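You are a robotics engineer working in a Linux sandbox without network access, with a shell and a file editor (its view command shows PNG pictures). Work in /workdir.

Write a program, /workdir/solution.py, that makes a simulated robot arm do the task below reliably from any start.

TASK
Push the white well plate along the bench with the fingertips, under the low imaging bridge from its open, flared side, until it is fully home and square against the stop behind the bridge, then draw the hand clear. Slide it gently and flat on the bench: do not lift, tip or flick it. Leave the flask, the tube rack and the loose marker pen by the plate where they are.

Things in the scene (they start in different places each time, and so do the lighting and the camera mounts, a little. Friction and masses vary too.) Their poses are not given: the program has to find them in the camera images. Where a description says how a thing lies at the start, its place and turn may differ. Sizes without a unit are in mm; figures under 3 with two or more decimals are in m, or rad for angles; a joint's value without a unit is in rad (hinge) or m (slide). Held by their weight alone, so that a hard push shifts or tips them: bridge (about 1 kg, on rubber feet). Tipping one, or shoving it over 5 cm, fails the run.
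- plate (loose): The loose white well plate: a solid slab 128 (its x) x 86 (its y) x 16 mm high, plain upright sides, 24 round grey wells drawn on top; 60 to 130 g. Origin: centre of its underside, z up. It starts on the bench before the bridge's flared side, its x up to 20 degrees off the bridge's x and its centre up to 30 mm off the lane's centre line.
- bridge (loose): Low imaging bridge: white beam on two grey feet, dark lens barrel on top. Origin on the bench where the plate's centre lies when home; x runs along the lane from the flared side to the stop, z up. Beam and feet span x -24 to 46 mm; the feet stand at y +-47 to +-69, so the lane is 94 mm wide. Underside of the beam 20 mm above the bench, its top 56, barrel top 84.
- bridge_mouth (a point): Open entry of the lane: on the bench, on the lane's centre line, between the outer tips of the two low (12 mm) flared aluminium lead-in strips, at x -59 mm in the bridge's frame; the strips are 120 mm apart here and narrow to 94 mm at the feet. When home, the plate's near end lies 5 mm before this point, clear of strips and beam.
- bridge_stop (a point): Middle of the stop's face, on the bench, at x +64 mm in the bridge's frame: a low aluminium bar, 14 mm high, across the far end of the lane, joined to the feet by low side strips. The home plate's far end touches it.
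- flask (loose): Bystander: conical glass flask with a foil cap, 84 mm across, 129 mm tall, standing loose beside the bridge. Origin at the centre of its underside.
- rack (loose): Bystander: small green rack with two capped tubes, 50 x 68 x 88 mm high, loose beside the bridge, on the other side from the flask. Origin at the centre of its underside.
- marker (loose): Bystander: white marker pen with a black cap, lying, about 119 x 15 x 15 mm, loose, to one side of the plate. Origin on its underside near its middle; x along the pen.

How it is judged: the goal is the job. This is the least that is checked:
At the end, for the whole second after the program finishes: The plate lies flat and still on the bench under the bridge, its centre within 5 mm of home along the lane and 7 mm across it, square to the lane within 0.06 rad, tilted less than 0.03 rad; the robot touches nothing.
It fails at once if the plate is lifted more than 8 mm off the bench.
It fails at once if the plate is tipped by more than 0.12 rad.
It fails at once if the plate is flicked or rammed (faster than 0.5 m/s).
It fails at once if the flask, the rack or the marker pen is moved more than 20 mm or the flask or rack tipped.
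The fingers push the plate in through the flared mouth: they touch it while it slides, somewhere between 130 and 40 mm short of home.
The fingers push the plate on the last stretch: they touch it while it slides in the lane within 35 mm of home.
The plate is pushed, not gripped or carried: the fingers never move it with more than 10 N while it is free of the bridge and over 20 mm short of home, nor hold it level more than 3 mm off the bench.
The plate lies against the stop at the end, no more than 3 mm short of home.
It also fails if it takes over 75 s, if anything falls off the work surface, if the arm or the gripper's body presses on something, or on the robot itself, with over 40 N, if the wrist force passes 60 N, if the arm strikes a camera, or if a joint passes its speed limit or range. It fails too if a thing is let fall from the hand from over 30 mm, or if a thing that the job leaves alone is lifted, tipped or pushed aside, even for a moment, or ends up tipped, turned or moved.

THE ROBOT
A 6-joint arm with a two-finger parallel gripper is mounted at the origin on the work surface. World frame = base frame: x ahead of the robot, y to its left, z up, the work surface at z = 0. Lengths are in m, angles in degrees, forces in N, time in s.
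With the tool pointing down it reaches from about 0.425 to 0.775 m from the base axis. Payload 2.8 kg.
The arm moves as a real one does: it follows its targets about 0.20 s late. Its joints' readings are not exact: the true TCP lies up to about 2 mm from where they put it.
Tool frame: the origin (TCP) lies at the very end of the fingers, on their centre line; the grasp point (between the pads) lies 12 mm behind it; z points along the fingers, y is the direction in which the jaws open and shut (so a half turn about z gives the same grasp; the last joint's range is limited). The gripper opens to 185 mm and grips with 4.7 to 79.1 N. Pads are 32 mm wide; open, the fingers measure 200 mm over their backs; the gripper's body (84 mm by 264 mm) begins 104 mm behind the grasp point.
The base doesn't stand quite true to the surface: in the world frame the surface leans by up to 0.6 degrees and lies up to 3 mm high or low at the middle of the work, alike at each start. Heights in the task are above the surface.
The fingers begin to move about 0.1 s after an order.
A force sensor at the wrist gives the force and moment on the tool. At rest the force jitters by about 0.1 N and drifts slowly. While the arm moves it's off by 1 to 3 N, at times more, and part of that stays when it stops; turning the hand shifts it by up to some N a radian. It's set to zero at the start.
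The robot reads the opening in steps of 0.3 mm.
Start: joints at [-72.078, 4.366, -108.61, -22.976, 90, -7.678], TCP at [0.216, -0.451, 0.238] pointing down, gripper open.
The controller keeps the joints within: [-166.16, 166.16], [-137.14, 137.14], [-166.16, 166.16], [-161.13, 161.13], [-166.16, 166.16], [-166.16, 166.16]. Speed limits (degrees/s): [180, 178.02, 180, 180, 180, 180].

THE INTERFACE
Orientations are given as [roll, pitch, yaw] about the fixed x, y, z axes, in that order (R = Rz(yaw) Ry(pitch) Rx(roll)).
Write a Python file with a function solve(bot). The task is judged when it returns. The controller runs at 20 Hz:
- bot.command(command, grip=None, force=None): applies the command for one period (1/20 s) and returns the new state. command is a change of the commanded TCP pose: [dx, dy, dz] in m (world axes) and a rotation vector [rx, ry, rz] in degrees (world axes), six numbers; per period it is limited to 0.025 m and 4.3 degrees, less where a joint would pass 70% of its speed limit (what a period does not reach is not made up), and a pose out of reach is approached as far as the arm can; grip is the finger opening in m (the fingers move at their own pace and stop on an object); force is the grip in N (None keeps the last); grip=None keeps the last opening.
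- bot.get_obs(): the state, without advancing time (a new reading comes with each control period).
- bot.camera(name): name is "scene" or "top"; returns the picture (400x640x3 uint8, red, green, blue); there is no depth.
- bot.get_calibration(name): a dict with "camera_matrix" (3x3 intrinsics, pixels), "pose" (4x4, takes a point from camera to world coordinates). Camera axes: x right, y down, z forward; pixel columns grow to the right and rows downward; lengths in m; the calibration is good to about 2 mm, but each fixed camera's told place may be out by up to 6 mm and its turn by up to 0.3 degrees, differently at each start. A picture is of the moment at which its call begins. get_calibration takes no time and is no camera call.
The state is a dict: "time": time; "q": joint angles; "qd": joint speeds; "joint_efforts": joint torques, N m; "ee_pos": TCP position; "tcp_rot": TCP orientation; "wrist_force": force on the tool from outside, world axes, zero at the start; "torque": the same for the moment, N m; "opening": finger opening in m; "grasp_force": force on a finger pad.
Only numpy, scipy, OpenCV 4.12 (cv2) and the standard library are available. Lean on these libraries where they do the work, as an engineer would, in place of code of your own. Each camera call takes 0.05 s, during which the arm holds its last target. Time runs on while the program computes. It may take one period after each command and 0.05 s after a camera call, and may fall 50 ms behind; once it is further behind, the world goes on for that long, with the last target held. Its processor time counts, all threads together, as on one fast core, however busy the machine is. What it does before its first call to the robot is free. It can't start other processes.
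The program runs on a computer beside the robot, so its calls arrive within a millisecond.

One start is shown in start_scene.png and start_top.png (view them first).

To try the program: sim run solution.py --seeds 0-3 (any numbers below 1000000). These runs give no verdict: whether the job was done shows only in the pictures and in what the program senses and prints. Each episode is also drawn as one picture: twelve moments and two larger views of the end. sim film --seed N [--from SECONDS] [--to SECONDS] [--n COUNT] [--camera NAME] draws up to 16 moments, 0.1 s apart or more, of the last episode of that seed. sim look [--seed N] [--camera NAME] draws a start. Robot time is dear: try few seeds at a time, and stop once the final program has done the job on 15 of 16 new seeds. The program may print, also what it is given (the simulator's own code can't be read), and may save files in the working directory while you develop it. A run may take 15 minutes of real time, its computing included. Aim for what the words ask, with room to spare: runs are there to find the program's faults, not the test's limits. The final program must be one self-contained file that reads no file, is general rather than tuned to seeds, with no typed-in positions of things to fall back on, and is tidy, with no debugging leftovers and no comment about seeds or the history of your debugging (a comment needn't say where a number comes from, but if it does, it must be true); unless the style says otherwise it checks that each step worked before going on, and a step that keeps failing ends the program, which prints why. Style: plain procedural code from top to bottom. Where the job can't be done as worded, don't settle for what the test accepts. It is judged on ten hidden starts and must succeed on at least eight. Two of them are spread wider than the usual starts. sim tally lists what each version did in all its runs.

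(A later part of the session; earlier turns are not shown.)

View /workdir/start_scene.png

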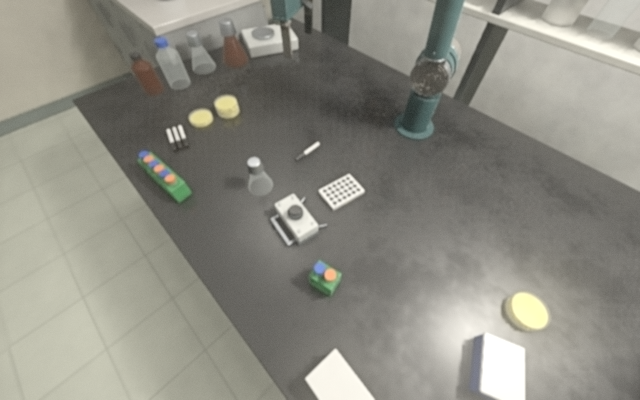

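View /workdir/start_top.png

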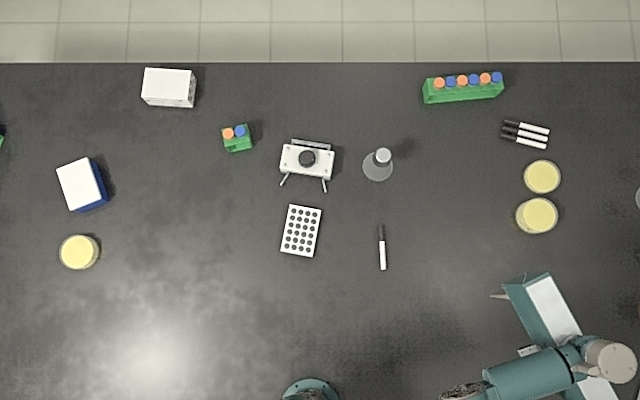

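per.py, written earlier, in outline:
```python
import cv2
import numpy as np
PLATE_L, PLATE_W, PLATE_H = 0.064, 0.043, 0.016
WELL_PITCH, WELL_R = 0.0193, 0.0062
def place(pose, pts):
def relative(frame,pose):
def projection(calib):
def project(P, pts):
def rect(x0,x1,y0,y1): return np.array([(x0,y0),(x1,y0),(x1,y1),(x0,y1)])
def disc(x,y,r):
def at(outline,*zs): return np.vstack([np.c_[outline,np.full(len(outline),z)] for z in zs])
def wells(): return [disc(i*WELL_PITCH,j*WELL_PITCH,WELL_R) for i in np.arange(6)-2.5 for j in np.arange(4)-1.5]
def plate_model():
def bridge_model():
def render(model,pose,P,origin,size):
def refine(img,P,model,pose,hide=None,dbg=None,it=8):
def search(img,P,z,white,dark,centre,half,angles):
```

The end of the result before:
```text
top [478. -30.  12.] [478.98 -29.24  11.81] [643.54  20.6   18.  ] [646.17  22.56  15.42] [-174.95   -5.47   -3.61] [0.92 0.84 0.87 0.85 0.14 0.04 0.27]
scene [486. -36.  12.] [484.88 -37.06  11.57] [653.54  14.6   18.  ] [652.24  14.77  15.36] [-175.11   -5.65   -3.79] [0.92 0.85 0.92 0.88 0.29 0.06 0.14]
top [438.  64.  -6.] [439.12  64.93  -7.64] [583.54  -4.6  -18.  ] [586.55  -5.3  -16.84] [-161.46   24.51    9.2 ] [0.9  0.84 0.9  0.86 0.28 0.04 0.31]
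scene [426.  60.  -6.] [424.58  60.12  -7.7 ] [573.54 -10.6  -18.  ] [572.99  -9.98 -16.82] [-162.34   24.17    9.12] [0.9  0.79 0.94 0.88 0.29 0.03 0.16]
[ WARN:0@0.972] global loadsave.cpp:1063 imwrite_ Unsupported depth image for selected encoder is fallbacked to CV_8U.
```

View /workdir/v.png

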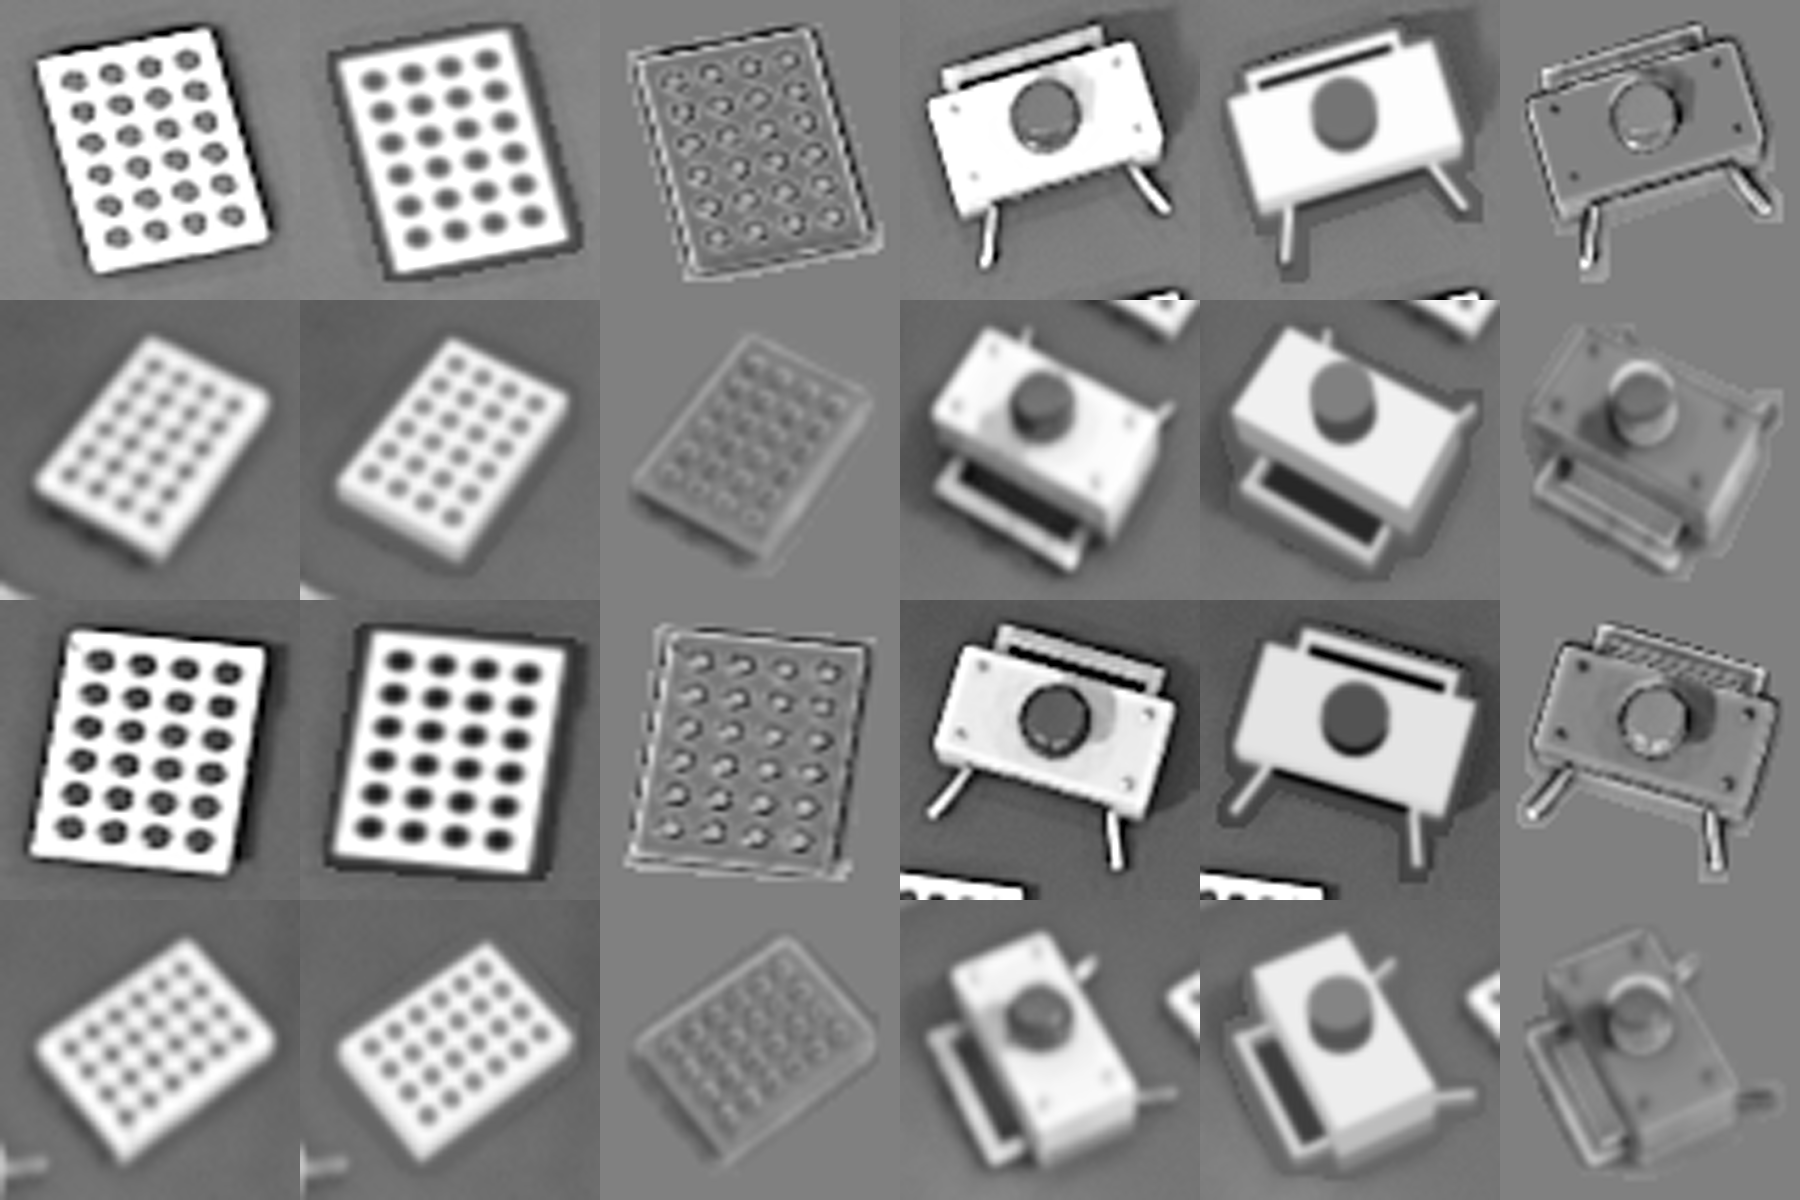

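```bash
cd /workdir; cat > t2.py <<'E'
import per,pickle,glob
from per import *
data=[]
for f in sorted(glob.glob('d/*.pkl')):
    D=pickle.load(open(f,'rb'))
    for n in('top','scene'):
        img=np.mean(D[n][0],(0,3)).astype('f4');P=projection(D[n][1])
        if n=='top': img=cv2.GaussianBlur(img,(0,0),.8)
        data.append((img,P)+first(img,P)[:2])
for name,vals,pl in [('WELL_PITCH',[18.5,18.8,19,19.3,19.6],1),('WELL_R',[5,5.5,6,6.5,7],1),('BARREL_R',[18,19,20,21,22],0),('STOP_T',[6,8,10,12],0),('STRIP_T',[4,5,6,7,8],0),('SIDE_T',[4,6,8,10],0),('BARREL_X',[9,11,13],0)]:
    r=[]
    for v in vals:
        setattr(per,name,v/1e3)
        r.append(np.mean([refine(i,P,plate_model() if pl else bridge_model(),p if pl else b)[1] for i,P,p,b in data]))
    print(name,vals,np.round(r,4)); setattr(per,name,vals[np.argmax(r)]/1e3)
E
python3 t2.py; mkdir -p lk; for s in $(seq 100 139); do f=$(sim look --seed $s --camera top | awk '{print $2}'); mv $f lk/$s.png; done
cat > t3.py <<'E'
from per import *
import pickle,glob
np.set_printoptions(precision=2,suppress=True)
u=np.array([1e3,1e3,57.3])
c=pickle.load(open(sorted(glob.glob('d/*.pkl'))[0],'rb'))['top'][1];P=projection(c);acc=[];tiles=[]
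for f in sorted(glob.glob('lk/*.png')):
    col=cv2.imread(f);img=cv2.GaussianBlur(col.mean(2).astype('f4'),(0,0),.8)
    p,b,s1,s2=first(img,P);p,q1=refine(img,P,plate_model(),p);b,q2=refine(img,P,bridge_model(),b)
    print(f,b*u,relative(b,p)*u,np.array([s1,s2,q1,q2]))
    for z,L in((.125,acc),(.012,tiles)):
        C,S=np.cos(b[2]),np.sin(b[2]);G=np.array([[C,-S,b[0]],[S,C,b[1]],[0,0,z],[0,0,1]])@np.array([[0,-.001,.15],[-.001,0,.35],[0,0,1]])
        L.append(cv2.warpPerspective(col,P@G,(700,480),flags=cv2.WARP_INVERSE_MAP|1))
cv2.imwrite('v.png',np.vstack([np.max(acc,0),np.max(tiles,0)]))
E
python3 t3.py
```

View /workdir/v.png

```text
WELL_PITCH [18.5, 18.8, 19, 19.3, 19.6] [0.9037 0.9287 0.939  0.9459 0.9387]
WELL_R [5, 5.5, 6, 6.5, 7] [0.9197 0.9323 0.9428 0.9487 0.9506]
BARREL_R [18, 19, 20, 21, 22] [0.8605 0.8772 0.889  0.8963 0.8991]
STOP_T [6, 8, 10, 12] [0.8844 0.8991 0.9065 0.9061]
STRIP_T [4, 5, 6, 7, 8] [0.9052 0.9065 0.9051 0.9022 0.8979]
SIDE_T [4, 6, 8, 10] [0.9031 0.9065 0.907  0.9022]
BARREL_X [9, 11, 13] [0.8953 0.907  0.9101]
lk/100.png [639.81 135.1  -15.28] [-156.21    6.37   16.33] [0.96 0.89 0.96 0.92]
lk/101.png [653.54  33.09   1.85] [-181.64   27.68   -5.96] [0.92 0.82 0.9  0.83]
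lk/102.png [635.56  52.99  -6.63] [-162.98   -1.44    2.47] [0.93 0.83 0.96 0.9 ]
lk/103.png [ 644.75 -127.86   11.95] [-162.74  -24.63    6.34] [0.94 0.85 0.93 0.89]
lk/104.png [588.44 181.61 -14.06] [-178.08   16.24   -3.47] [0.97 0.82 0.94 0.88]
lk/105.png [652.71  84.11  -1.62] [-177.39  -17.72    1.53] [0.94 0.72 0.88 0.79]
lk/106.png [ 596.44 -218.38   -0.61] [-156.33  -22.65  -12.64] [0.95 0.86 0.97 0.91]
lk/107.png [622.32  66.73   7.37] [-168.99  -24.92   19.47] [0.91 0.87 0.97 0.92]
lk/108.png [625.5  104.61  -7.8 ] [-182.91  -25.81   15.73] [0.94 0.77 0.89 0.82]
lk/109.png [631.5  202.21  -8.06] [-170.91  -17.95    0.23] [0.95 0.85 0.95 0.9 ]
lk/110.png [661.92 -48.6   -0.6 ] [-180.02   23.78    7.86] [0.95 0.83 0.94 0.86]
lk/111.png [623.09  25.21   5.37] [-161.93  -22.43   18.64] [0.97 0.88 0.97 0.89]
lk/112.png [655.41  94.26 -18.33] [-186.63   -0.64   -9.51] [0.94 0.78 0.93 0.81]
lk/113.png [626.65 -70.01   3.01] [-169.99   30.28  -13.46] [0.94 0.87 0.97 0.93]
lk/114.png [ 601.57 -166.32    4.88] [-173.25    8.56    0.39] [0.96 0.83 0.9  0.79]
lk/115.png [645.26 125.92  11.15] [-190.98  -22.81   -3.85] [0.96 0.74 0.88 0.77]
lk/116.png [617.45 202.52  16.31] [-175.96    6.52    1.62] [0.95 0.83 0.89 0.84]
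lk/117.png [621.17 -35.58  -5.63] [-172.79  -11.53   -4.44] [0.94 0.83 0.92 0.85]
lk/118.png [614.76 129.47  -8.78] [-170.66  -27.28   16.8 ] [0.94 0.87 0.94 0.88]
lk/119.png [585.49 172.72 -12.5 ] [-166.53  -27.8   -19.97] [0.93 0.86 0.93 0.9 ]
lk/120.png [614.32  -9.1    4.87] [-167.59    3.85   -4.97] [0.96 0.87 0.97 0.91]
lk/121.png [604.69  -7.03   2.56] [-169.03   17.67   -4.57] [0.93 0.79 0.96 0.82]
lk/122.png [643.56  -6.08  -9.76] [-159.86   -0.16  -17.05] [0.91 0.8  0.95 0.85]
lk/123.png [667.71 -50.69 -12.17] [-179.74   17.78   -8.68] [0.91 0.82 0.96 0.87]
lk/124.png [628.19  17.04   8.26] [-168.52   28.29    2.96] [0.96 0.83 0.93 0.85]
lk/125.png [690.41 -23.   -10.68] [-185.28   16.53   14.94] [0.95 0.87 0.93 0.86]
lk/126.png [639.79 216.96  16.37] [-182.26  -22.94   17.38] [0.93 0.8  0.95 0.85]
lk/127.png [ 635.05 -115.48   12.21] [-176.74    4.55   12.77] [0.95 0.78 0.95 0.85]
lk/128.png [667.42 106.18  -3.91] [-183.7     6.09   13.7 ] [0.94 0.88 0.97 0.9 ]
lk/129.png [598.65  -6.48  14.24] [-162.26   18.68   -6.18] [0.93 0.89 0.96 0.93]
lk/130.png [ 550.24 -196.6    -5.12] [-160.72   -3.94    0.23] [0.95 0.84 0.97 0.9 ]
lk/131.png [659.49 -44.06 -13.28] [-183.88   30.86    2.63] [0.95 0.9  0.96 0.9 ]
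lk/132.png [625.3   24.23  13.51] [-161.57    6.2    17.67] [0.96 0.84 0.95 0.9 ]
lk/133.png [633.26  12.71   2.5 ] [-165.47  -15.4    14.54] [0.96 0.87 0.97 0.9 ]
lk/134.png [617.21 -25.61   9.07] [-177.94   18.36    6.41] [0.91 0.84 0.95 0.85]
lk/135.png [637.34  32.46  16.13] [-178.61  -20.2     0.25] [0.95 0.85 0.97 0.89]
lk/136.png [670.62 -68.73  -5.12] [-163.82    0.39  -11.42] [0.94 0.86 0.93 0.88]
lk/137.png [ 588.23 -182.86    4.02] [-171.04   -1.98   -6.15] [0.93 0.82 0.97 0.87]
lk/138.png [590.02  48.77  15.15] [-159.59    5.39  -13.5 ] [0.95 0.84 0.96 0.87]
lk/139.png [604.03 107.76 -17.37] [-156.87  -24.9   -10.64] [0.94 0.81 0.97 0.85]
```

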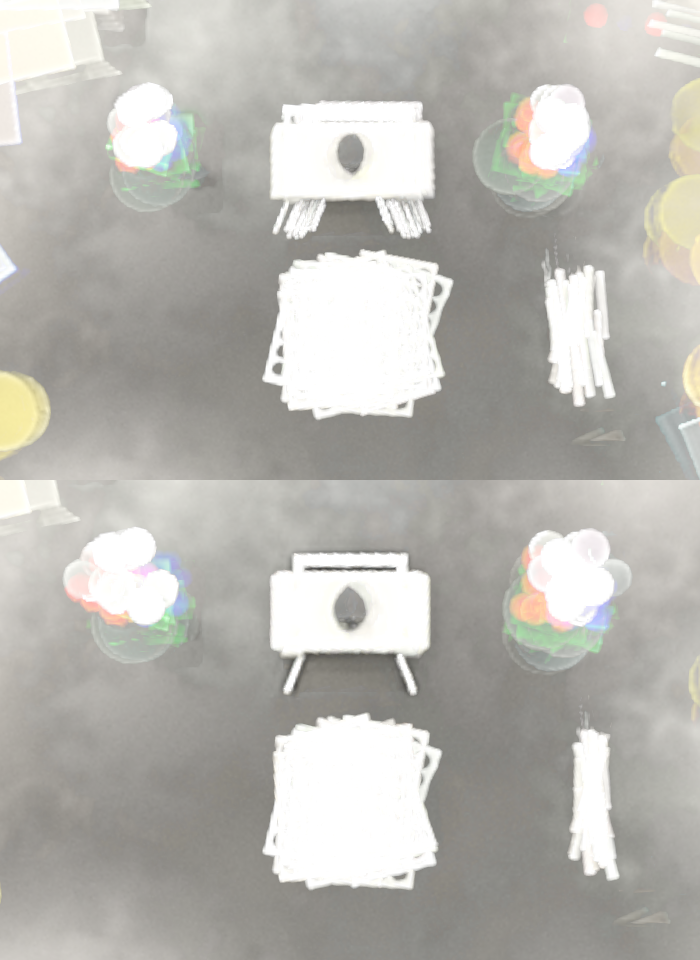

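View /workdir/pics/film_3_0.png

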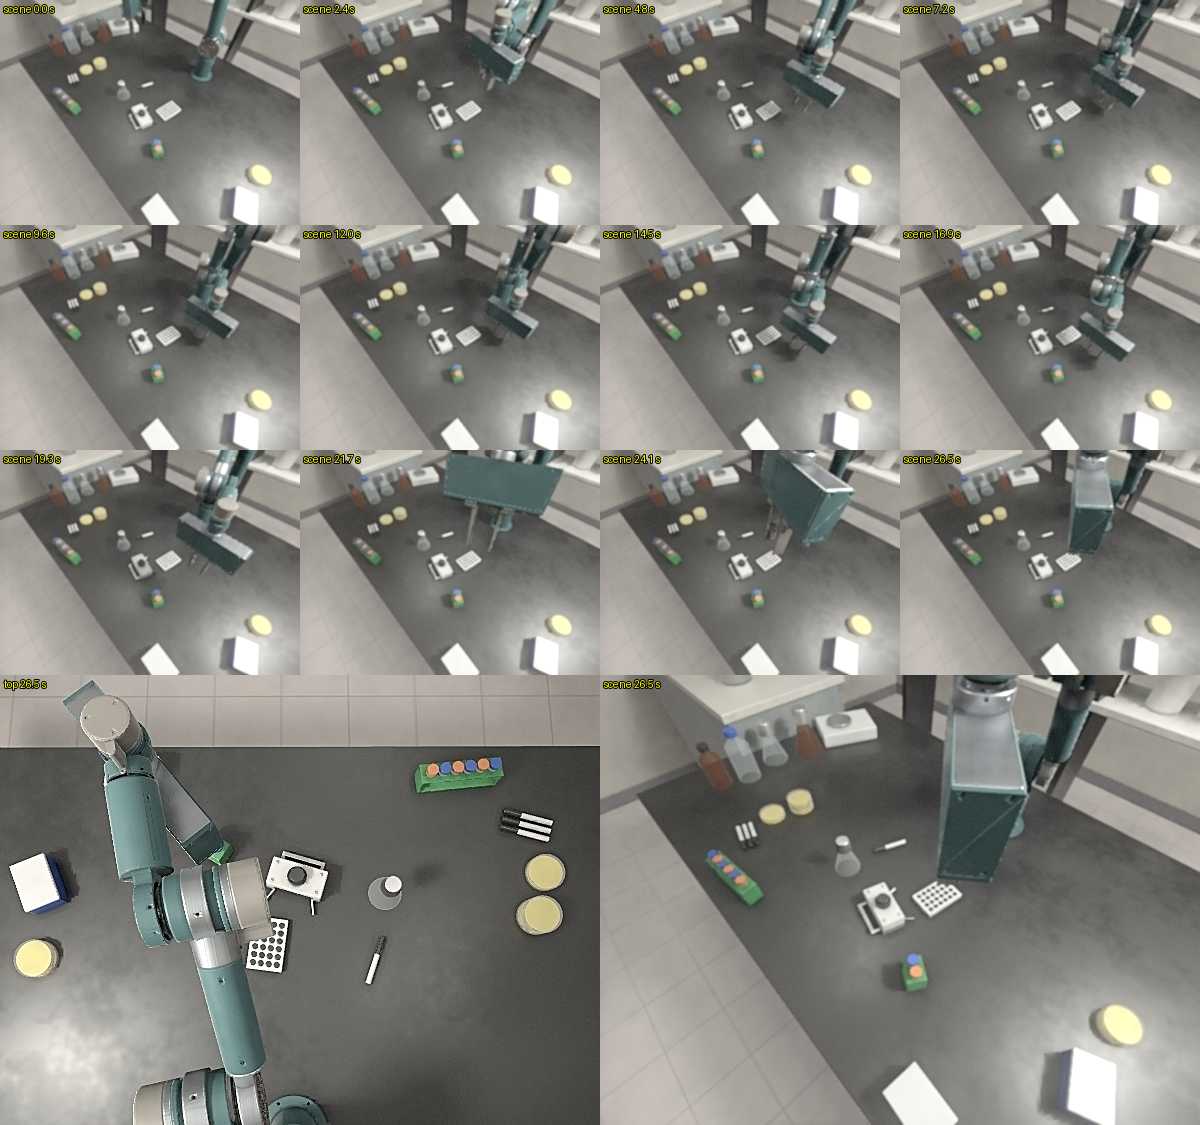

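```bash
cd /workdir; cat > solution.py <<'E'
"""Push the well plate under the imaging bridge until it rests against the stop.

1. Find the plate and the bridge by fitting their shapes to both cameras' pictures.
2. Nudge the plate's long sides with two fingertips until it faces the lane.
3. Push its near end through the mouth in short strokes, steering by the scene camera.
4. Creep on until the wrist feels the stop, draw the hand clear and check the result.

Lengths are in m and angles in rad. A planar pose is (x, y, heading). The lane frame is
the bridge's own frame, in which the home plate has the pose (0, 0, 0).
"""
import cv2
import numpy as np
from scipy.spatial.transform import Rotation

# Shapes
HALF_LENGTH, HALF_WIDTH, PLATE_TOP = 0.064, 0.043, 0.016
WELL_PITCH, WELL_RADIUS = 0.0193, 0.0068
BARREL_X, BARREL_RADIUS, BEAM_TOP = 0.011, 0.022, 0.056
MOUTH_X, THROAT_X = -0.059, -0.024

# Vision
MAP_CELL = 0.002                    # cell of the flattened picture that is searched
TEMPLATE_CELLS = 42                 # half the side of a search template
SUPERSAMPLE = 6
MIN_FIT = 0.6                       # share of the pixels' variance a fit must explain

# Hand
PERIOD = 0.05
LEAN = np.radians(12)               # towards the plate: adds reach near the base and
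                                    # keeps the gripper's body away from the flask
FINGER_REACH = 0.016                # from the TCP to where the fingers meet the plate
FINGER_THICKNESS = 0.008
SIDE_OPENING, END_OPENING = 0.070, 0.048
LANDING_GAP = 0.018                 # more than the cameras can be out
PUSH_HEIGHT, HOVER_HEIGHT, TRAVEL_HEIGHT = 0.006, 0.045, 0.170
TRAVEL_SPEED, LIFT_SPEED, PUSH_SPEED, CREEP_SPEED = 0.30, 0.08, 0.03, 0.002
TURN_SPEED = np.radians(70)
TOUCH_FORCE, PUSH_GUARD, TRAVEL_GUARD = 2.5, 6.0, 18.0

# Job
MAX_NUDGES, MAX_STROKES, MAX_SEATINGS = 5, 10, 2
STROKE, MAX_STEER = 0.020, 0.3      # length of a stroke, and its greatest sideways share
CREEP_FROM = 0.005                  # distance short of home at which creeping begins
HOME_TOLERANCE = (0.002, 0.005, 0.04)


def require(condition, reason):
    if not condition:
        raise RuntimeError(reason)


# ---------------------------------------------------------------- planar geometry

def place(pose, points):
    """Points (2-D or 3-D) given in the frame of a planar pose, in its parent's frame."""
    c, s = np.cos(pose[2]), np.sin(pose[2])
    placed = np.array(points, float)
    placed[..., :2] = placed[..., :2] @ np.array([[c, s], [-s, c]]) + pose[:2]
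    return placed


def compose(frame, pose):
    return np.r_[place(frame, pose[:2]), frame[2] + pose[2]]


def relative(frame, pose):
    """A pose as seen from a frame; headings half a turn apart count as the same."""
    xy = place((0, 0, -frame[2]), pose[:2] - frame[:2])
    return np.r_[xy, (pose[2] - frame[2] + np.pi / 2) % np.pi - np.pi / 2]


def describe(plate):
    return "along %.1f mm, across %.1f mm, turned %.1f deg" % (
        1000 * plate[0], 1000 * plate[1], np.degrees(plate[2]))


# ---------------------------------------------------------------- shapes
# A model is a list of layers, painted in order. A layer is a list of convex solids
# (each a set of 3-D points) that share one shade.

def rectangle(x0, x1, y0, y1):
    return np.array([(x0, y0), (x1, y0), (x1, y1), (x0, y1)])


def circle(x, y, radius):
    angles = np.linspace(0, 2 * np.pi, 16, endpoint=False)
    return np.c_[x + radius * np.cos(angles), y + radius * np.sin(angles)]


def prism(outline, *heights):
    return np.vstack([np.c_[outline, np.full(len(outline), z)] for z in heights])


def mirrored(outline):
    return [outline, outline * (1, -1)]


PLATE_OUTLINE = rectangle(-HALF_LENGTH, HALF_LENGTH, -HALF_WIDTH, HALF_WIDTH)
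WELLS = [circle(i * WELL_PITCH, j * WELL_PITCH, WELL_RADIUS)
         for i in np.arange(6) - 2.5 for j in np.arange(4) - 1.5]
PLATE_MODEL = [[prism(PLATE_OUTLINE, 0, PLATE_TOP)],
               [prism(PLATE_OUTLINE, PLATE_TOP)],
               [prism(well, PLATE_TOP) for well in WELLS]]

LANE_FLOOR = rectangle(THROAT_X, 0.064, -0.047, 0.047)
FEET = mirrored(rectangle(THROAT_X, 0.046, 0.047, 0.069))
LEAD_INS = mirrored(np.array([(THROAT_X, 0.047), (MOUTH_X, 0.060),
                              (MOUTH_X + 0.002, 0.0647), (THROAT_X + 0.002, 0.0517)]))
SIDE_STRIPS = mirrored(rectangle(0.046, 0.064, 0.047, 0.054))
LOW_BARS = [(strip, 0.012) for strip in LEAD_INS + SIDE_STRIPS]
LOW_BARS.append((rectangle(0.064, 0.074, -0.054, 0.054), 0.014))
BEAM = rectangle(THROAT_X, 0.046, -0.069, 0.069)
BARREL = circle(BARREL_X, 0, BARREL_RADIUS)
BRIDGE_SOLIDS = [[prism(foot, 0, 0.020) for foot in FEET],
                 [prism(bar, 0, top) for bar, top in LOW_BARS],
                 [prism(bar, top) for bar, top in LOW_BARS],
                 [prism(BEAM, 0.020, BEAM_TOP)], [prism(BEAM, BEAM_TOP)],
                 [prism(BARREL, BEAM_TOP, 0.084)], [prism(BARREL, 0.084)]]
BRIDGE_MODEL = [[prism(LANE_FLOOR, 0)]] + BRIDGE_SOLIDS


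# ---------------------------------------------------------------- vision

def snapshot(bot, name):
    """A grey picture and the 3x4 matrix that projects world points into it."""
    grey = bot.camera(name).astype(np.float32).mean(axis=2)
    if name == "top":               # this camera's pictures have halos along edges
        grey = cv2.GaussianBlur(grey, (0, 0), 0.8)
    calibration = bot.get_calibration(name)
    to_camera = np.linalg.inv(calibration["pose"])[:3]
    return grey, np.asarray(calibration["camera_matrix"]) @ to_camera


def project(projection, points):
    h = points @ projection[:, :3].T + projection[:, 3]
    return h[:, :2] / h[:, 2:]


def search(view, height, white, spots, centre, half_side, headings):
    """Rough pose of a level white face with dark spots, within a square of the bench."""
    grey, projection = view
    n, m = int(half_side / MAP_CELL) + TEMPLATE_CELLS, TEMPLATE_CELLS
    corner = np.array(centre[:2]) - n * MAP_CELL
    to_world = np.array([[MAP_CELL, 0, corner[0]], [0, MAP_CELL, corner[1]],
                         [0, 0, height], [0, 0, 1]])
    flat = cv2.warpPerspective(grey, projection @ to_world, (2 * n + 1, 2 * n + 1),
                               flags=cv2.INTER_LINEAR | cv2.WARP_INVERSE_MAP,
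                               borderMode=cv2.BORDER_REFLECT)
    matches = []
    for heading in headings:
        template = np.zeros((2 * m + 1, 2 * m + 1), np.float32)
        for outline, shade in [(white, 1)] + [(spot, 0) for spot in spots]:
            cells = place((0, 0, heading), outline) / MAP_CELL + m
            cv2.fillConvexPoly(template, np.round(16 * cells).astype(np.int32), shade, shift=4)
        scores = cv2.matchTemplate(flat, cv2.GaussianBlur(template, (0, 0), 1),
                                   cv2.TM_CCOEFF_NORMED)
        _, score, _, cell = cv2.minMaxLoc(scores)
        matches.append((score, *(corner + (np.array(cell) + m) * MAP_CELL), heading))
    return np.array(max(matches)[1:])


def render(model, pose, projection, origin, size):
    """How much of each pixel in a window every layer of the model covers."""
    labels = np.zeros((size[1] * SUPERSAMPLE, size[0] * SUPERSAMPLE), np.uint8)
    for label, layer in enumerate(model, 1):
        for solid in layer:
            pixels = (project(projection, place(pose, solid)) - origin + 0.5) * SUPERSAMPLE - 0.5
            hull = cv2.convexHull(np.round(16 * pixels).astype(np.int32))
            cv2.fillConvexPoly(labels, hull, label, shift=4)
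    covers = [cv2.resize(cv2.compare(labels, label, cv2.CMP_EQ), size, interpolation=cv2.INTER_AREA)
              for label in range(1, len(model) + 1)]
    return np.dstack([cv2.GaussianBlur(c.astype(np.float32) / 255, (0, 0), 0.7) for c in covers])


def fit(view, model, pose, hiding_bridge=None):
    """Refine a pose by fitting the rendered model to the picture; None if it fits badly.

    The layers' shades are fitted too, so the lighting doesn't matter. Pixels covered by
    a bridge at the pose hiding_bridge are left out.
    """
    grey, projection = view
    pose = np.array(pose, float)
    pixels = project(projection, place(pose, np.vstack([s for layer in model for s in layer])))
    low, high = pixels.min(axis=0).astype(int) - 4, pixels.max(axis=0).astype(int) + 5
    if (low < 0).any() or (high > grey.shape[::-1]).any():
        return None
    window = (projection, low, tuple(int(n) for n in high - low))
    used = cv2.dilate(render(model, pose, *window).sum(axis=2), np.ones((5, 5))) > 0.3
    if hiding_bridge is not None:
        used &= render(BRIDGE_SOLIDS, hiding_bridge, *window).sum(axis=2) < 0.05
    seen = grey[low[1]:high[1], low[0]:high[0]][used]
    steps = np.diag([0.0007, 0.0007, 0.012])
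    for _ in range(10):
        covers = np.c_[render(model, pose, *window)[used], np.ones(len(seen))]
        shades = np.linalg.lstsq(covers, seen, rcond=1e-4)[0]
        residual = seen - covers @ shades
        slopes = [(render(model, pose + s, *window) - render(model, pose - s, *window))[used]
                  @ shades[:-1] / 2 for s in steps]
        update = np.linalg.lstsq(np.column_stack(slopes + [covers]), residual, rcond=1e-4)[0][:3]
        pose += update @ steps
        if np.abs(update).max() < 0.15:
            break
    return pose if residual.var() < (1 - MIN_FIT) * seen.var() else None


def survey(bot):
    """The lane in the world, the bridge as the scene camera has it, the plate in the lane."""
    any_heading = np.radians(np.arange(-90, 90, 6))
    for _ in range(3):
        top, scene = snapshot(bot, "top"), snapshot(bot, "scene")
        plate = search(top, PLATE_TOP, PLATE_OUTLINE, WELLS, (0.5, 0), 0.38, any_heading)
        barrel = search(top, BEAM_TOP, BEAM - (BARREL_X, 0), [BARREL - (BARREL_X, 0)],
                        plate, 0.28, any_heading)
        if relative(barrel, plate)[0] > 0:          # the plate lies on the flared side
            barrel[2] -= np.copysign(np.pi, barrel[2])
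        scene_barrel = search(scene, BEAM_TOP, BEAM - (BARREL_X, 0), [BARREL - (BARREL_X, 0)],
                              barrel, 0.03, [barrel[2]])
        plate = fit(top, PLATE_MODEL, plate)
        bridge = fit(top, BRIDGE_MODEL, compose(barrel, (-BARREL_X, 0, 0)))
        scene_bridge = fit(scene, BRIDGE_MODEL, compose(scene_barrel, (-BARREL_X, 0, 0)))
        if plate is None or bridge is None or scene_bridge is None:
            continue
        if (np.abs(bridge - scene_bridge) < (0.03, 0.03, 0.04)).all():
            return (bridge + scene_bridge) / 2, scene_bridge, relative(bridge, plate)
    raise RuntimeError("the cameras don't show the plate and the bridge clearly")


def see_plate(bot, scene_bridge, expected):
    """The plate's pose in the lane frame, from the scene camera."""
    for _ in range(3):
        view = snapshot(bot, "scene")
        pose = compose(scene_bridge, expected)
        if expected[0] + HALF_LENGTH < MOUTH_X + 0.010:     # in full view, and free to stray
            pose = search(view, PLATE_TOP, PLATE_OUTLINE, WELLS, pose, 0.05,
                          pose[2] + np.radians(np.arange(-30, 31, 5)))
        pose = fit(view, PLATE_MODEL, pose, scene_bridge)
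        if pose is not None:
            return relative(scene_bridge, pose)
    raise RuntimeError("lost sight of the plate")


# ---------------------------------------------------------------- motion
# "arm" holds the commanded TCP ("xyz", "rotation"), the jaws' "opening", the planar pose
# of the "fingers" (midway between their leading edges, heading the way they push) and,
# once it has been felt, the TCP height at which they touch the "bench".

def command(bot, arm, xyz, rotation):
    turn = (rotation * arm["rotation"].inv()).as_rotvec(degrees=True)
    state = bot.command(np.r_[xyz - arm["xyz"], turn], grip=arm["opening"])
    arm["xyz"], arm["rotation"] = np.array(xyz), rotation
    return state


def settle(bot, arm, periods=7):
    """Let the arm catch up; returns the wrist force at rest."""
    forces = [command(bot, arm, arm["xyz"], arm["rotation"])["wrist_force"] for _ in range(periods)]
    return np.mean(forces[-3:], axis=0)


def move(bot, arm, fingers, z, speed, guard):
    """Move the fingers smoothly in a straight line; False if the force guard stopped them."""
    xyz = place(fingers, (-FINGER_REACH, 0, z))
    rotation = Rotation.from_euler("xyz", (np.pi, LEAN, fingers[2]))
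    start, start_rotation = arm["xyz"], arm["rotation"]
    turn = (rotation * start_rotation.inv()).as_rotvec()
    cruise = max(np.linalg.norm(xyz - start) / speed, np.linalg.norm(turn) / TURN_SPEED, 0.1)
    ramp = 8 if speed > LIFT_SPEED else 4
    progress = np.cumsum(np.convolve(np.ones(int(np.ceil(cruise / PERIOD))), np.ones(ramp)))
    rest_force = bot.get_obs()["wrist_force"]
    for s in progress / progress[-1]:
        state = command(bot, arm, start + s * (xyz - start),
                        Rotation.from_rotvec(s * turn) * start_rotation)
        if np.linalg.norm(state["wrist_force"] - rest_force) > guard:
            back = (start - xyz) / max(np.linalg.norm(start - xyz), 1e-6)
            command(bot, arm, state["ee_pos"] + 0.002 * back, arm["rotation"])
            return False
    arm["fingers"] = np.array(fingers)
    return True


def creep(bot, arm, direction, distance):
    """Creep until something resists, then ease off at once; the distance gone, or None."""
    rest_force = settle(bot, arm)
    start = arm["xyz"]
    for gone in np.arange(0, distance, CREEP_SPEED * PERIOD):
        state = command(bot, arm, start + gone * direction, arm["rotation"])
        if (rest_force - state["wrist_force"]) @ direction > TOUCH_FORCE:
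            command(bot, arm, start + (gone - 0.002) * direction, arm["rotation"])
            return gone
    return None


def travel(bot, arm, fingers, height):
    """Move through free space and check that the hand got there."""
    for _ in range(3):
        require(move(bot, arm, fingers, height, TRAVEL_SPEED, TRAVEL_GUARD),
                "the hand met something on its way")
        settle(bot, arm)
        state = bot.get_obs()
        rotation = Rotation.from_euler("xyz", state["tcp_rot"], degrees=True)
        if (np.linalg.norm(state["ee_pos"] - arm["xyz"]) < 0.004
                and (rotation * arm["rotation"].inv()).magnitude() < 0.02):
            return
        settle(bot, arm)
        state = bot.get_obs()
        arm["xyz"] = np.array(state["ee_pos"])
        arm["rotation"] = Rotation.from_euler("xyz", state["tcp_rot"], degrees=True)
    raise RuntimeError("the arm can't reach the pose it needs")


def slide(bot, arm, fingers, speed=PUSH_SPEED):
    require(move(bot, arm, fingers, arm["bench"] + PUSH_HEIGHT, speed, PUSH_GUARD),
            "the fingers met more resistance than the sliding plate gives")


def land(bot, arm, fingers):
    """Set the fingertips down just above the bench; the first time, feel for its height."""
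    if not np.allclose(fingers, arm["fingers"]):
        travel(bot, arm, fingers, HOVER_HEIGHT)
    if arm["bench"] is None:
        require(move(bot, arm, fingers, 0.010, LIFT_SPEED, PUSH_GUARD),
                "the fingers came down on something")
        gone = creep(bot, arm, np.array([0, 0, -1]), 0.016)
        require(gone is not None, "the fingers can't feel the bench")
        arm["bench"] = 0.010 - gone
        settle(bot, arm, 4)
    slide(bot, arm, fingers, LIFT_SPEED)
    require(abs(bot.get_obs()["opening"] - arm["opening"]) < 0.004, "the jaws aren't set")


def withdraw(bot, arm):
    """Back away from the plate, then rise."""
    slide(bot, arm, backed_off(arm["fingers"], 0.008), LIFT_SPEED)
    require(move(bot, arm, arm["fingers"], HOVER_HEIGHT, LIFT_SPEED, PUSH_GUARD),
            "the fingers caught on something as they rose")


def backed_off(fingers, gap=LANDING_GAP):
    return compose(fingers, (-gap, 0, 0))


# ---------------------------------------------------------------- the job

def near_end(plate):
    """Middle of the plate's near end, heading into the plate."""
    return compose(plate, (-HALF_LENGTH, 0, 0))


def long_side(plate, side, shift):
    """A point of the plate's left (+1) or right (-1) side, heading into the plate."""
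    return compose(plate, (shift, side * HALF_WIDTH, -side * np.pi / 2))


def faces_lane(plate):
    """Whether pushing from behind can steer the plate clear of the lead-in strips."""
    swing = HALF_LENGTH * np.sin(plate[2])
    return abs(plate[2]) < 0.08 and abs(plate[1] - swing) < 0.009 and abs(plate[1] + swing) < 0.012


def nudge(bot, arm, lane, scene_bridge, plate):
    """Push one long side onto the lane's line; returns the corrected lane and the plate."""
    side = 1 if plate[1] > 0 else -1
    goal = np.array([plate[0], 0, 0])
    reach = SIDE_OPENING / 2 + FINGER_THICKNESS
    heel = place(plate, (reach, side * (HALF_WIDTH + LANDING_GAP + 2 * FINGER_REACH)))
    shift = -np.clip(heel[0] - (MOUTH_X - 0.020), 0, 0.012)     # stay off the strips' tips
    first = compose(lane, long_side(plate, side, shift))
    last = compose(lane, long_side(goal, side, shift))

    arm["opening"] = SIDE_OPENING
    land(bot, arm, backed_off(first))
    slide(bot, arm, first)
    slide(bot, arm, last)
    settle(bot, arm, 3)
    withdraw(bot, arm)
    arm["opening"] = END_OPENING
    travel(bot, arm, backed_off(compose(lane, near_end(goal))), HOVER_HEIGHT)
    plate = see_plate(bot, scene_bridge, goal)

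    # The plate was left touching a finger, so any gap or overlap is the cameras' error.
    face = relative(last, compose(lane, long_side(plate, side, shift)))
    gap = face[0] - SIDE_OPENING / 2 * abs(np.tan(face[2]))
    return compose(lane, (0, side * np.clip(gap, -0.012, 0.012), 0)), plate


def push_through_mouth(bot, arm, lane, scene_bridge, plate):
    """Push in strokes, steering for the centre line, until the plate is between the feet."""
    fingers = compose(lane, near_end(plate))
    land(bot, arm, backed_off(fingers))
    slide(bot, arm, fingers)
    fingers[2] = lane[2]
    for _ in range(MAX_STROKES):
        steer = np.clip(-near_end(plate)[1], -MAX_STEER * STROKE, MAX_STEER * STROKE)
        fingers = compose(fingers, (STROKE, steer, 0))
        slide(bot, arm, fingers)
        settle(bot, arm, 5)
        plate = see_plate(bot, scene_bridge, np.array([plate[0] + STROKE, plate[1] + steer, 0]))
        print("pushed:", describe(plate))
        if plate[0] + HALF_LENGTH > THROAT_X:
            return plate
    raise RuntimeError("the plate doesn't advance into the lane")


def seat(bot, arm, lane, scene_bridge, plate):
    """Push the plate, which the fingers are touching, to the stop; withdraw and check."""
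    ahead = np.array([np.cos(lane[2]), np.sin(lane[2]), 0])
    fingers = compose(arm["fingers"], (-plate[0] - CREEP_FROM, -plate[1], 0))
    for _ in range(MAX_SEATINGS):
        slide(bot, arm, fingers)
        gone = creep(bot, arm, ahead, CREEP_FROM + 0.005)
        settle(bot, arm, 3)
        withdraw(bot, arm)
        travel(bot, arm, backed_off(fingers, 0.070), 2 * HOVER_HEIGHT)
        plate = see_plate(bot, scene_bridge, np.zeros(3))
        if gone is not None and (np.abs(plate) < HOME_TOLERANCE).all():
            return plate
        print("not home yet:", describe(plate))
        land(bot, arm, backed_off(fingers, 0.008))
        if gone is None:
            fingers = compose(fingers, (CREEP_FROM, 0, 0))
    withdraw(bot, arm)
    raise RuntimeError("the plate won't go home against the stop: " + describe(plate))


def solve(bot):
    state = bot.get_obs()
    arm = {"xyz": np.array(state["ee_pos"]),
           "rotation": Rotation.from_euler("xyz", state["tcp_rot"], degrees=True),
           "opening": END_OPENING, "fingers": None, "bench": None}
    try:
        lane, scene_bridge, plate = survey(bot)
        print("found:", describe(plate))
        travel(bot, arm, backed_off(compose(lane, near_end(plate))), TRAVEL_HEIGHT)

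        for _ in range(MAX_NUDGES):
            if faces_lane(plate):
                break
            lane, plate = nudge(bot, arm, lane, scene_bridge, plate)
            print("nudged:", describe(plate))
        require(faces_lane(plate), "the plate won't line up with the lane")

        plate = push_through_mouth(bot, arm, lane, scene_bridge, plate)
        plate = seat(bot, arm, lane, scene_bridge, plate)
        print("home against the stop:", describe(plate))
    except RuntimeError as failure:
        print("stopped:", failure)
E
cat > mk.sh <<'E'
# builds an instrumented copy: logs every period and measures the end state with the top camera
cat solution.py > dev.py
cat >> dev.py <<'X'

_solve=solve;_command=command;_creep=creep;_nudge=nudge;_survey=survey;LOG=[];G={}
def command(bot,arm,xyz,rot):
    s=_command(bot,arm,xyz,rot);G['arm']=arm
    LOG.append(np.r_[s['time'],xyz,s['ee_pos'],s['wrist_force'],s['q']]);return s
def creep(bot,arm,d,dist):
    g=_creep(bot,arm,d,dist);G.setdefault('c',[]).append((len(LOG),d,g));return g
def nudge(bot,arm,lane,sb,p):
    l,p=_nudge(bot,arm,lane,sb,p);print('   lane shift %.1f t=%.1f'%(1e3*relative(lane,l)[1],bot.get_obs()['time']));return l,p
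def survey(bot):
    r=_survey(bot);G['b']=2*r[0]-r[1];G['lane']=r[0];print('lane',np.round(r[0]*(1e3,1e3,57.3)),'top-scene',np.round((G['b']-r[1])*(1e3,1e3,57.3),1),bot.get_obs()['time']);return r
def solve(bot):
    import os
    _solve(bot);L=np.array(LOG);arm=G['arm']
    for n,d,g in G.get('c',[]):
        f=-(L[n-8:n+5,7:10]@d);print('creep',None if g is None else round(g*1e3,1),np.round(f-f[0],1))
    print('T %.1f q3min %.0f |q6| %.0f'%(L[-1,0],L[:,12].min(),abs(L[:,15]).max()),'bench',arm['bench'])
    np.save('d/log_%d.npy'%os.getpid(),L)
    move(bot,arm,arm['fingers'],.2,.3,30);move(bot,arm,np.array([.3,-.42,0]),.24,.3,30);settle(bot,arm)
    v=snapshot(bot,'top');b=fit(v,BRIDGE_MODEL[:3]+PLATE_MODEL+BRIDGE_MODEL[3:],G['b']);p=fit(v,PLATE_MODEL,G['b'],G['b'])
    print('TOP bridge moved',describe(relative(G['b'],b)),'| plate',describe(relative(G['b'],p)))
    u=project(v[1],np.array([[*G['b'][:2],0]]))[0].astype(int)
    cv2.imwrite('d/end_%d.png'%os.getpid(),cv2.resize(bot.camera('top')[u[1]-45:u[1]+45,u[0]-45:u[0]+45,::-1],None,fx=5,fy=5,interpolation=cv2.INTER_CUBIC))
X
E
sh mk.sh; sim run dev.py --seeds 1,119 || sim run dev.py --seeds 1
```

```text
seed 1: ran (28.16 s, 0.41 s of it while the program computed)
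  peaks (forces smoothed over 0.04 s; joint_speed as a share of its limit): {'wrist_N': 4.87, 'joint_speed': 0.25}
  printed:
    lane [649.  19.  15.] top-scene [-6.4  7.4  0.2] 0.3917
    found: along -174.6 mm, across -5.3 mm, turned -3.6 deg
    pushed: along -152.5 mm, across -1.3 mm, turned -1.0 deg
    pushed: along -132.9 mm, across -0.7 mm, turned -0.3 deg
    pushed: along -112.2 mm, across -0.6 mm, turned -0.2 deg
    pushed: along -92.4 mm, across -0.3 mm, turned 0.0 deg
    pushed: along -72.3 mm, across -0.0 mm, turned 0.0 deg
    home against the stop: along 1.7 mm, across 0.3 mm, turned 0.3 deg
    creep 6.3 [ 0.  -0.1 -0.  -0.1  0.3  1.2  2.5  4.   4.4  4.4  4.3  2.7  0.8]
    creep 6.6 [ 0.  -0.   0.   0.7  1.2  1.8  2.4  3.   3.1  3.1  3.2  3.3  1.1]
    T 23.6 q3min -139 |q6| 26 bench 0.0037
    TOP bridge moved along 0.2 mm, across 0.4 mm, turned -0.3 deg | plate along 0.8 mm, across 0.9 mm, turned -0.3 deg
seed 119: ran (20.97 s, 0.42 s of it while the program computed)
  peaks (forces smoothed over 0.04 s; joint_speed as a share of its limit): {'wrist_N': 4.72, 'joint_speed': 0.4}
  printed:
    lane [570. 180. -12.] top-scene [ 6.3 12.9  0.5] 0.3917
    found: along -162.5 mm, across -27.8 mm, turned -19.6 deg
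    stopped: lost sight of the plate
    creep 7.0 [ 0.  -0.2 -0.5 -0.2  0.4  1.2  2.4  3.7  4.1  4.1  3.4  2.4  0.3]
    T 15.5 q3min -143 |q6| 59 bench 0.003
    TOP bridge moved along -0.3 mm, across -0.2 mm, turned -0.1 deg | plate along 24.1 mm, across 1.4 mm, turned 1.4 deg
seed 1 drawn, picture: /workdir/pics/film_5_1.png
seed 119 drawn, picture: /workdir/pics/film_5_119.png
2 run
```

View /workdir/pics/film_5_119.png

View /workdir/pics/film_5_1.png

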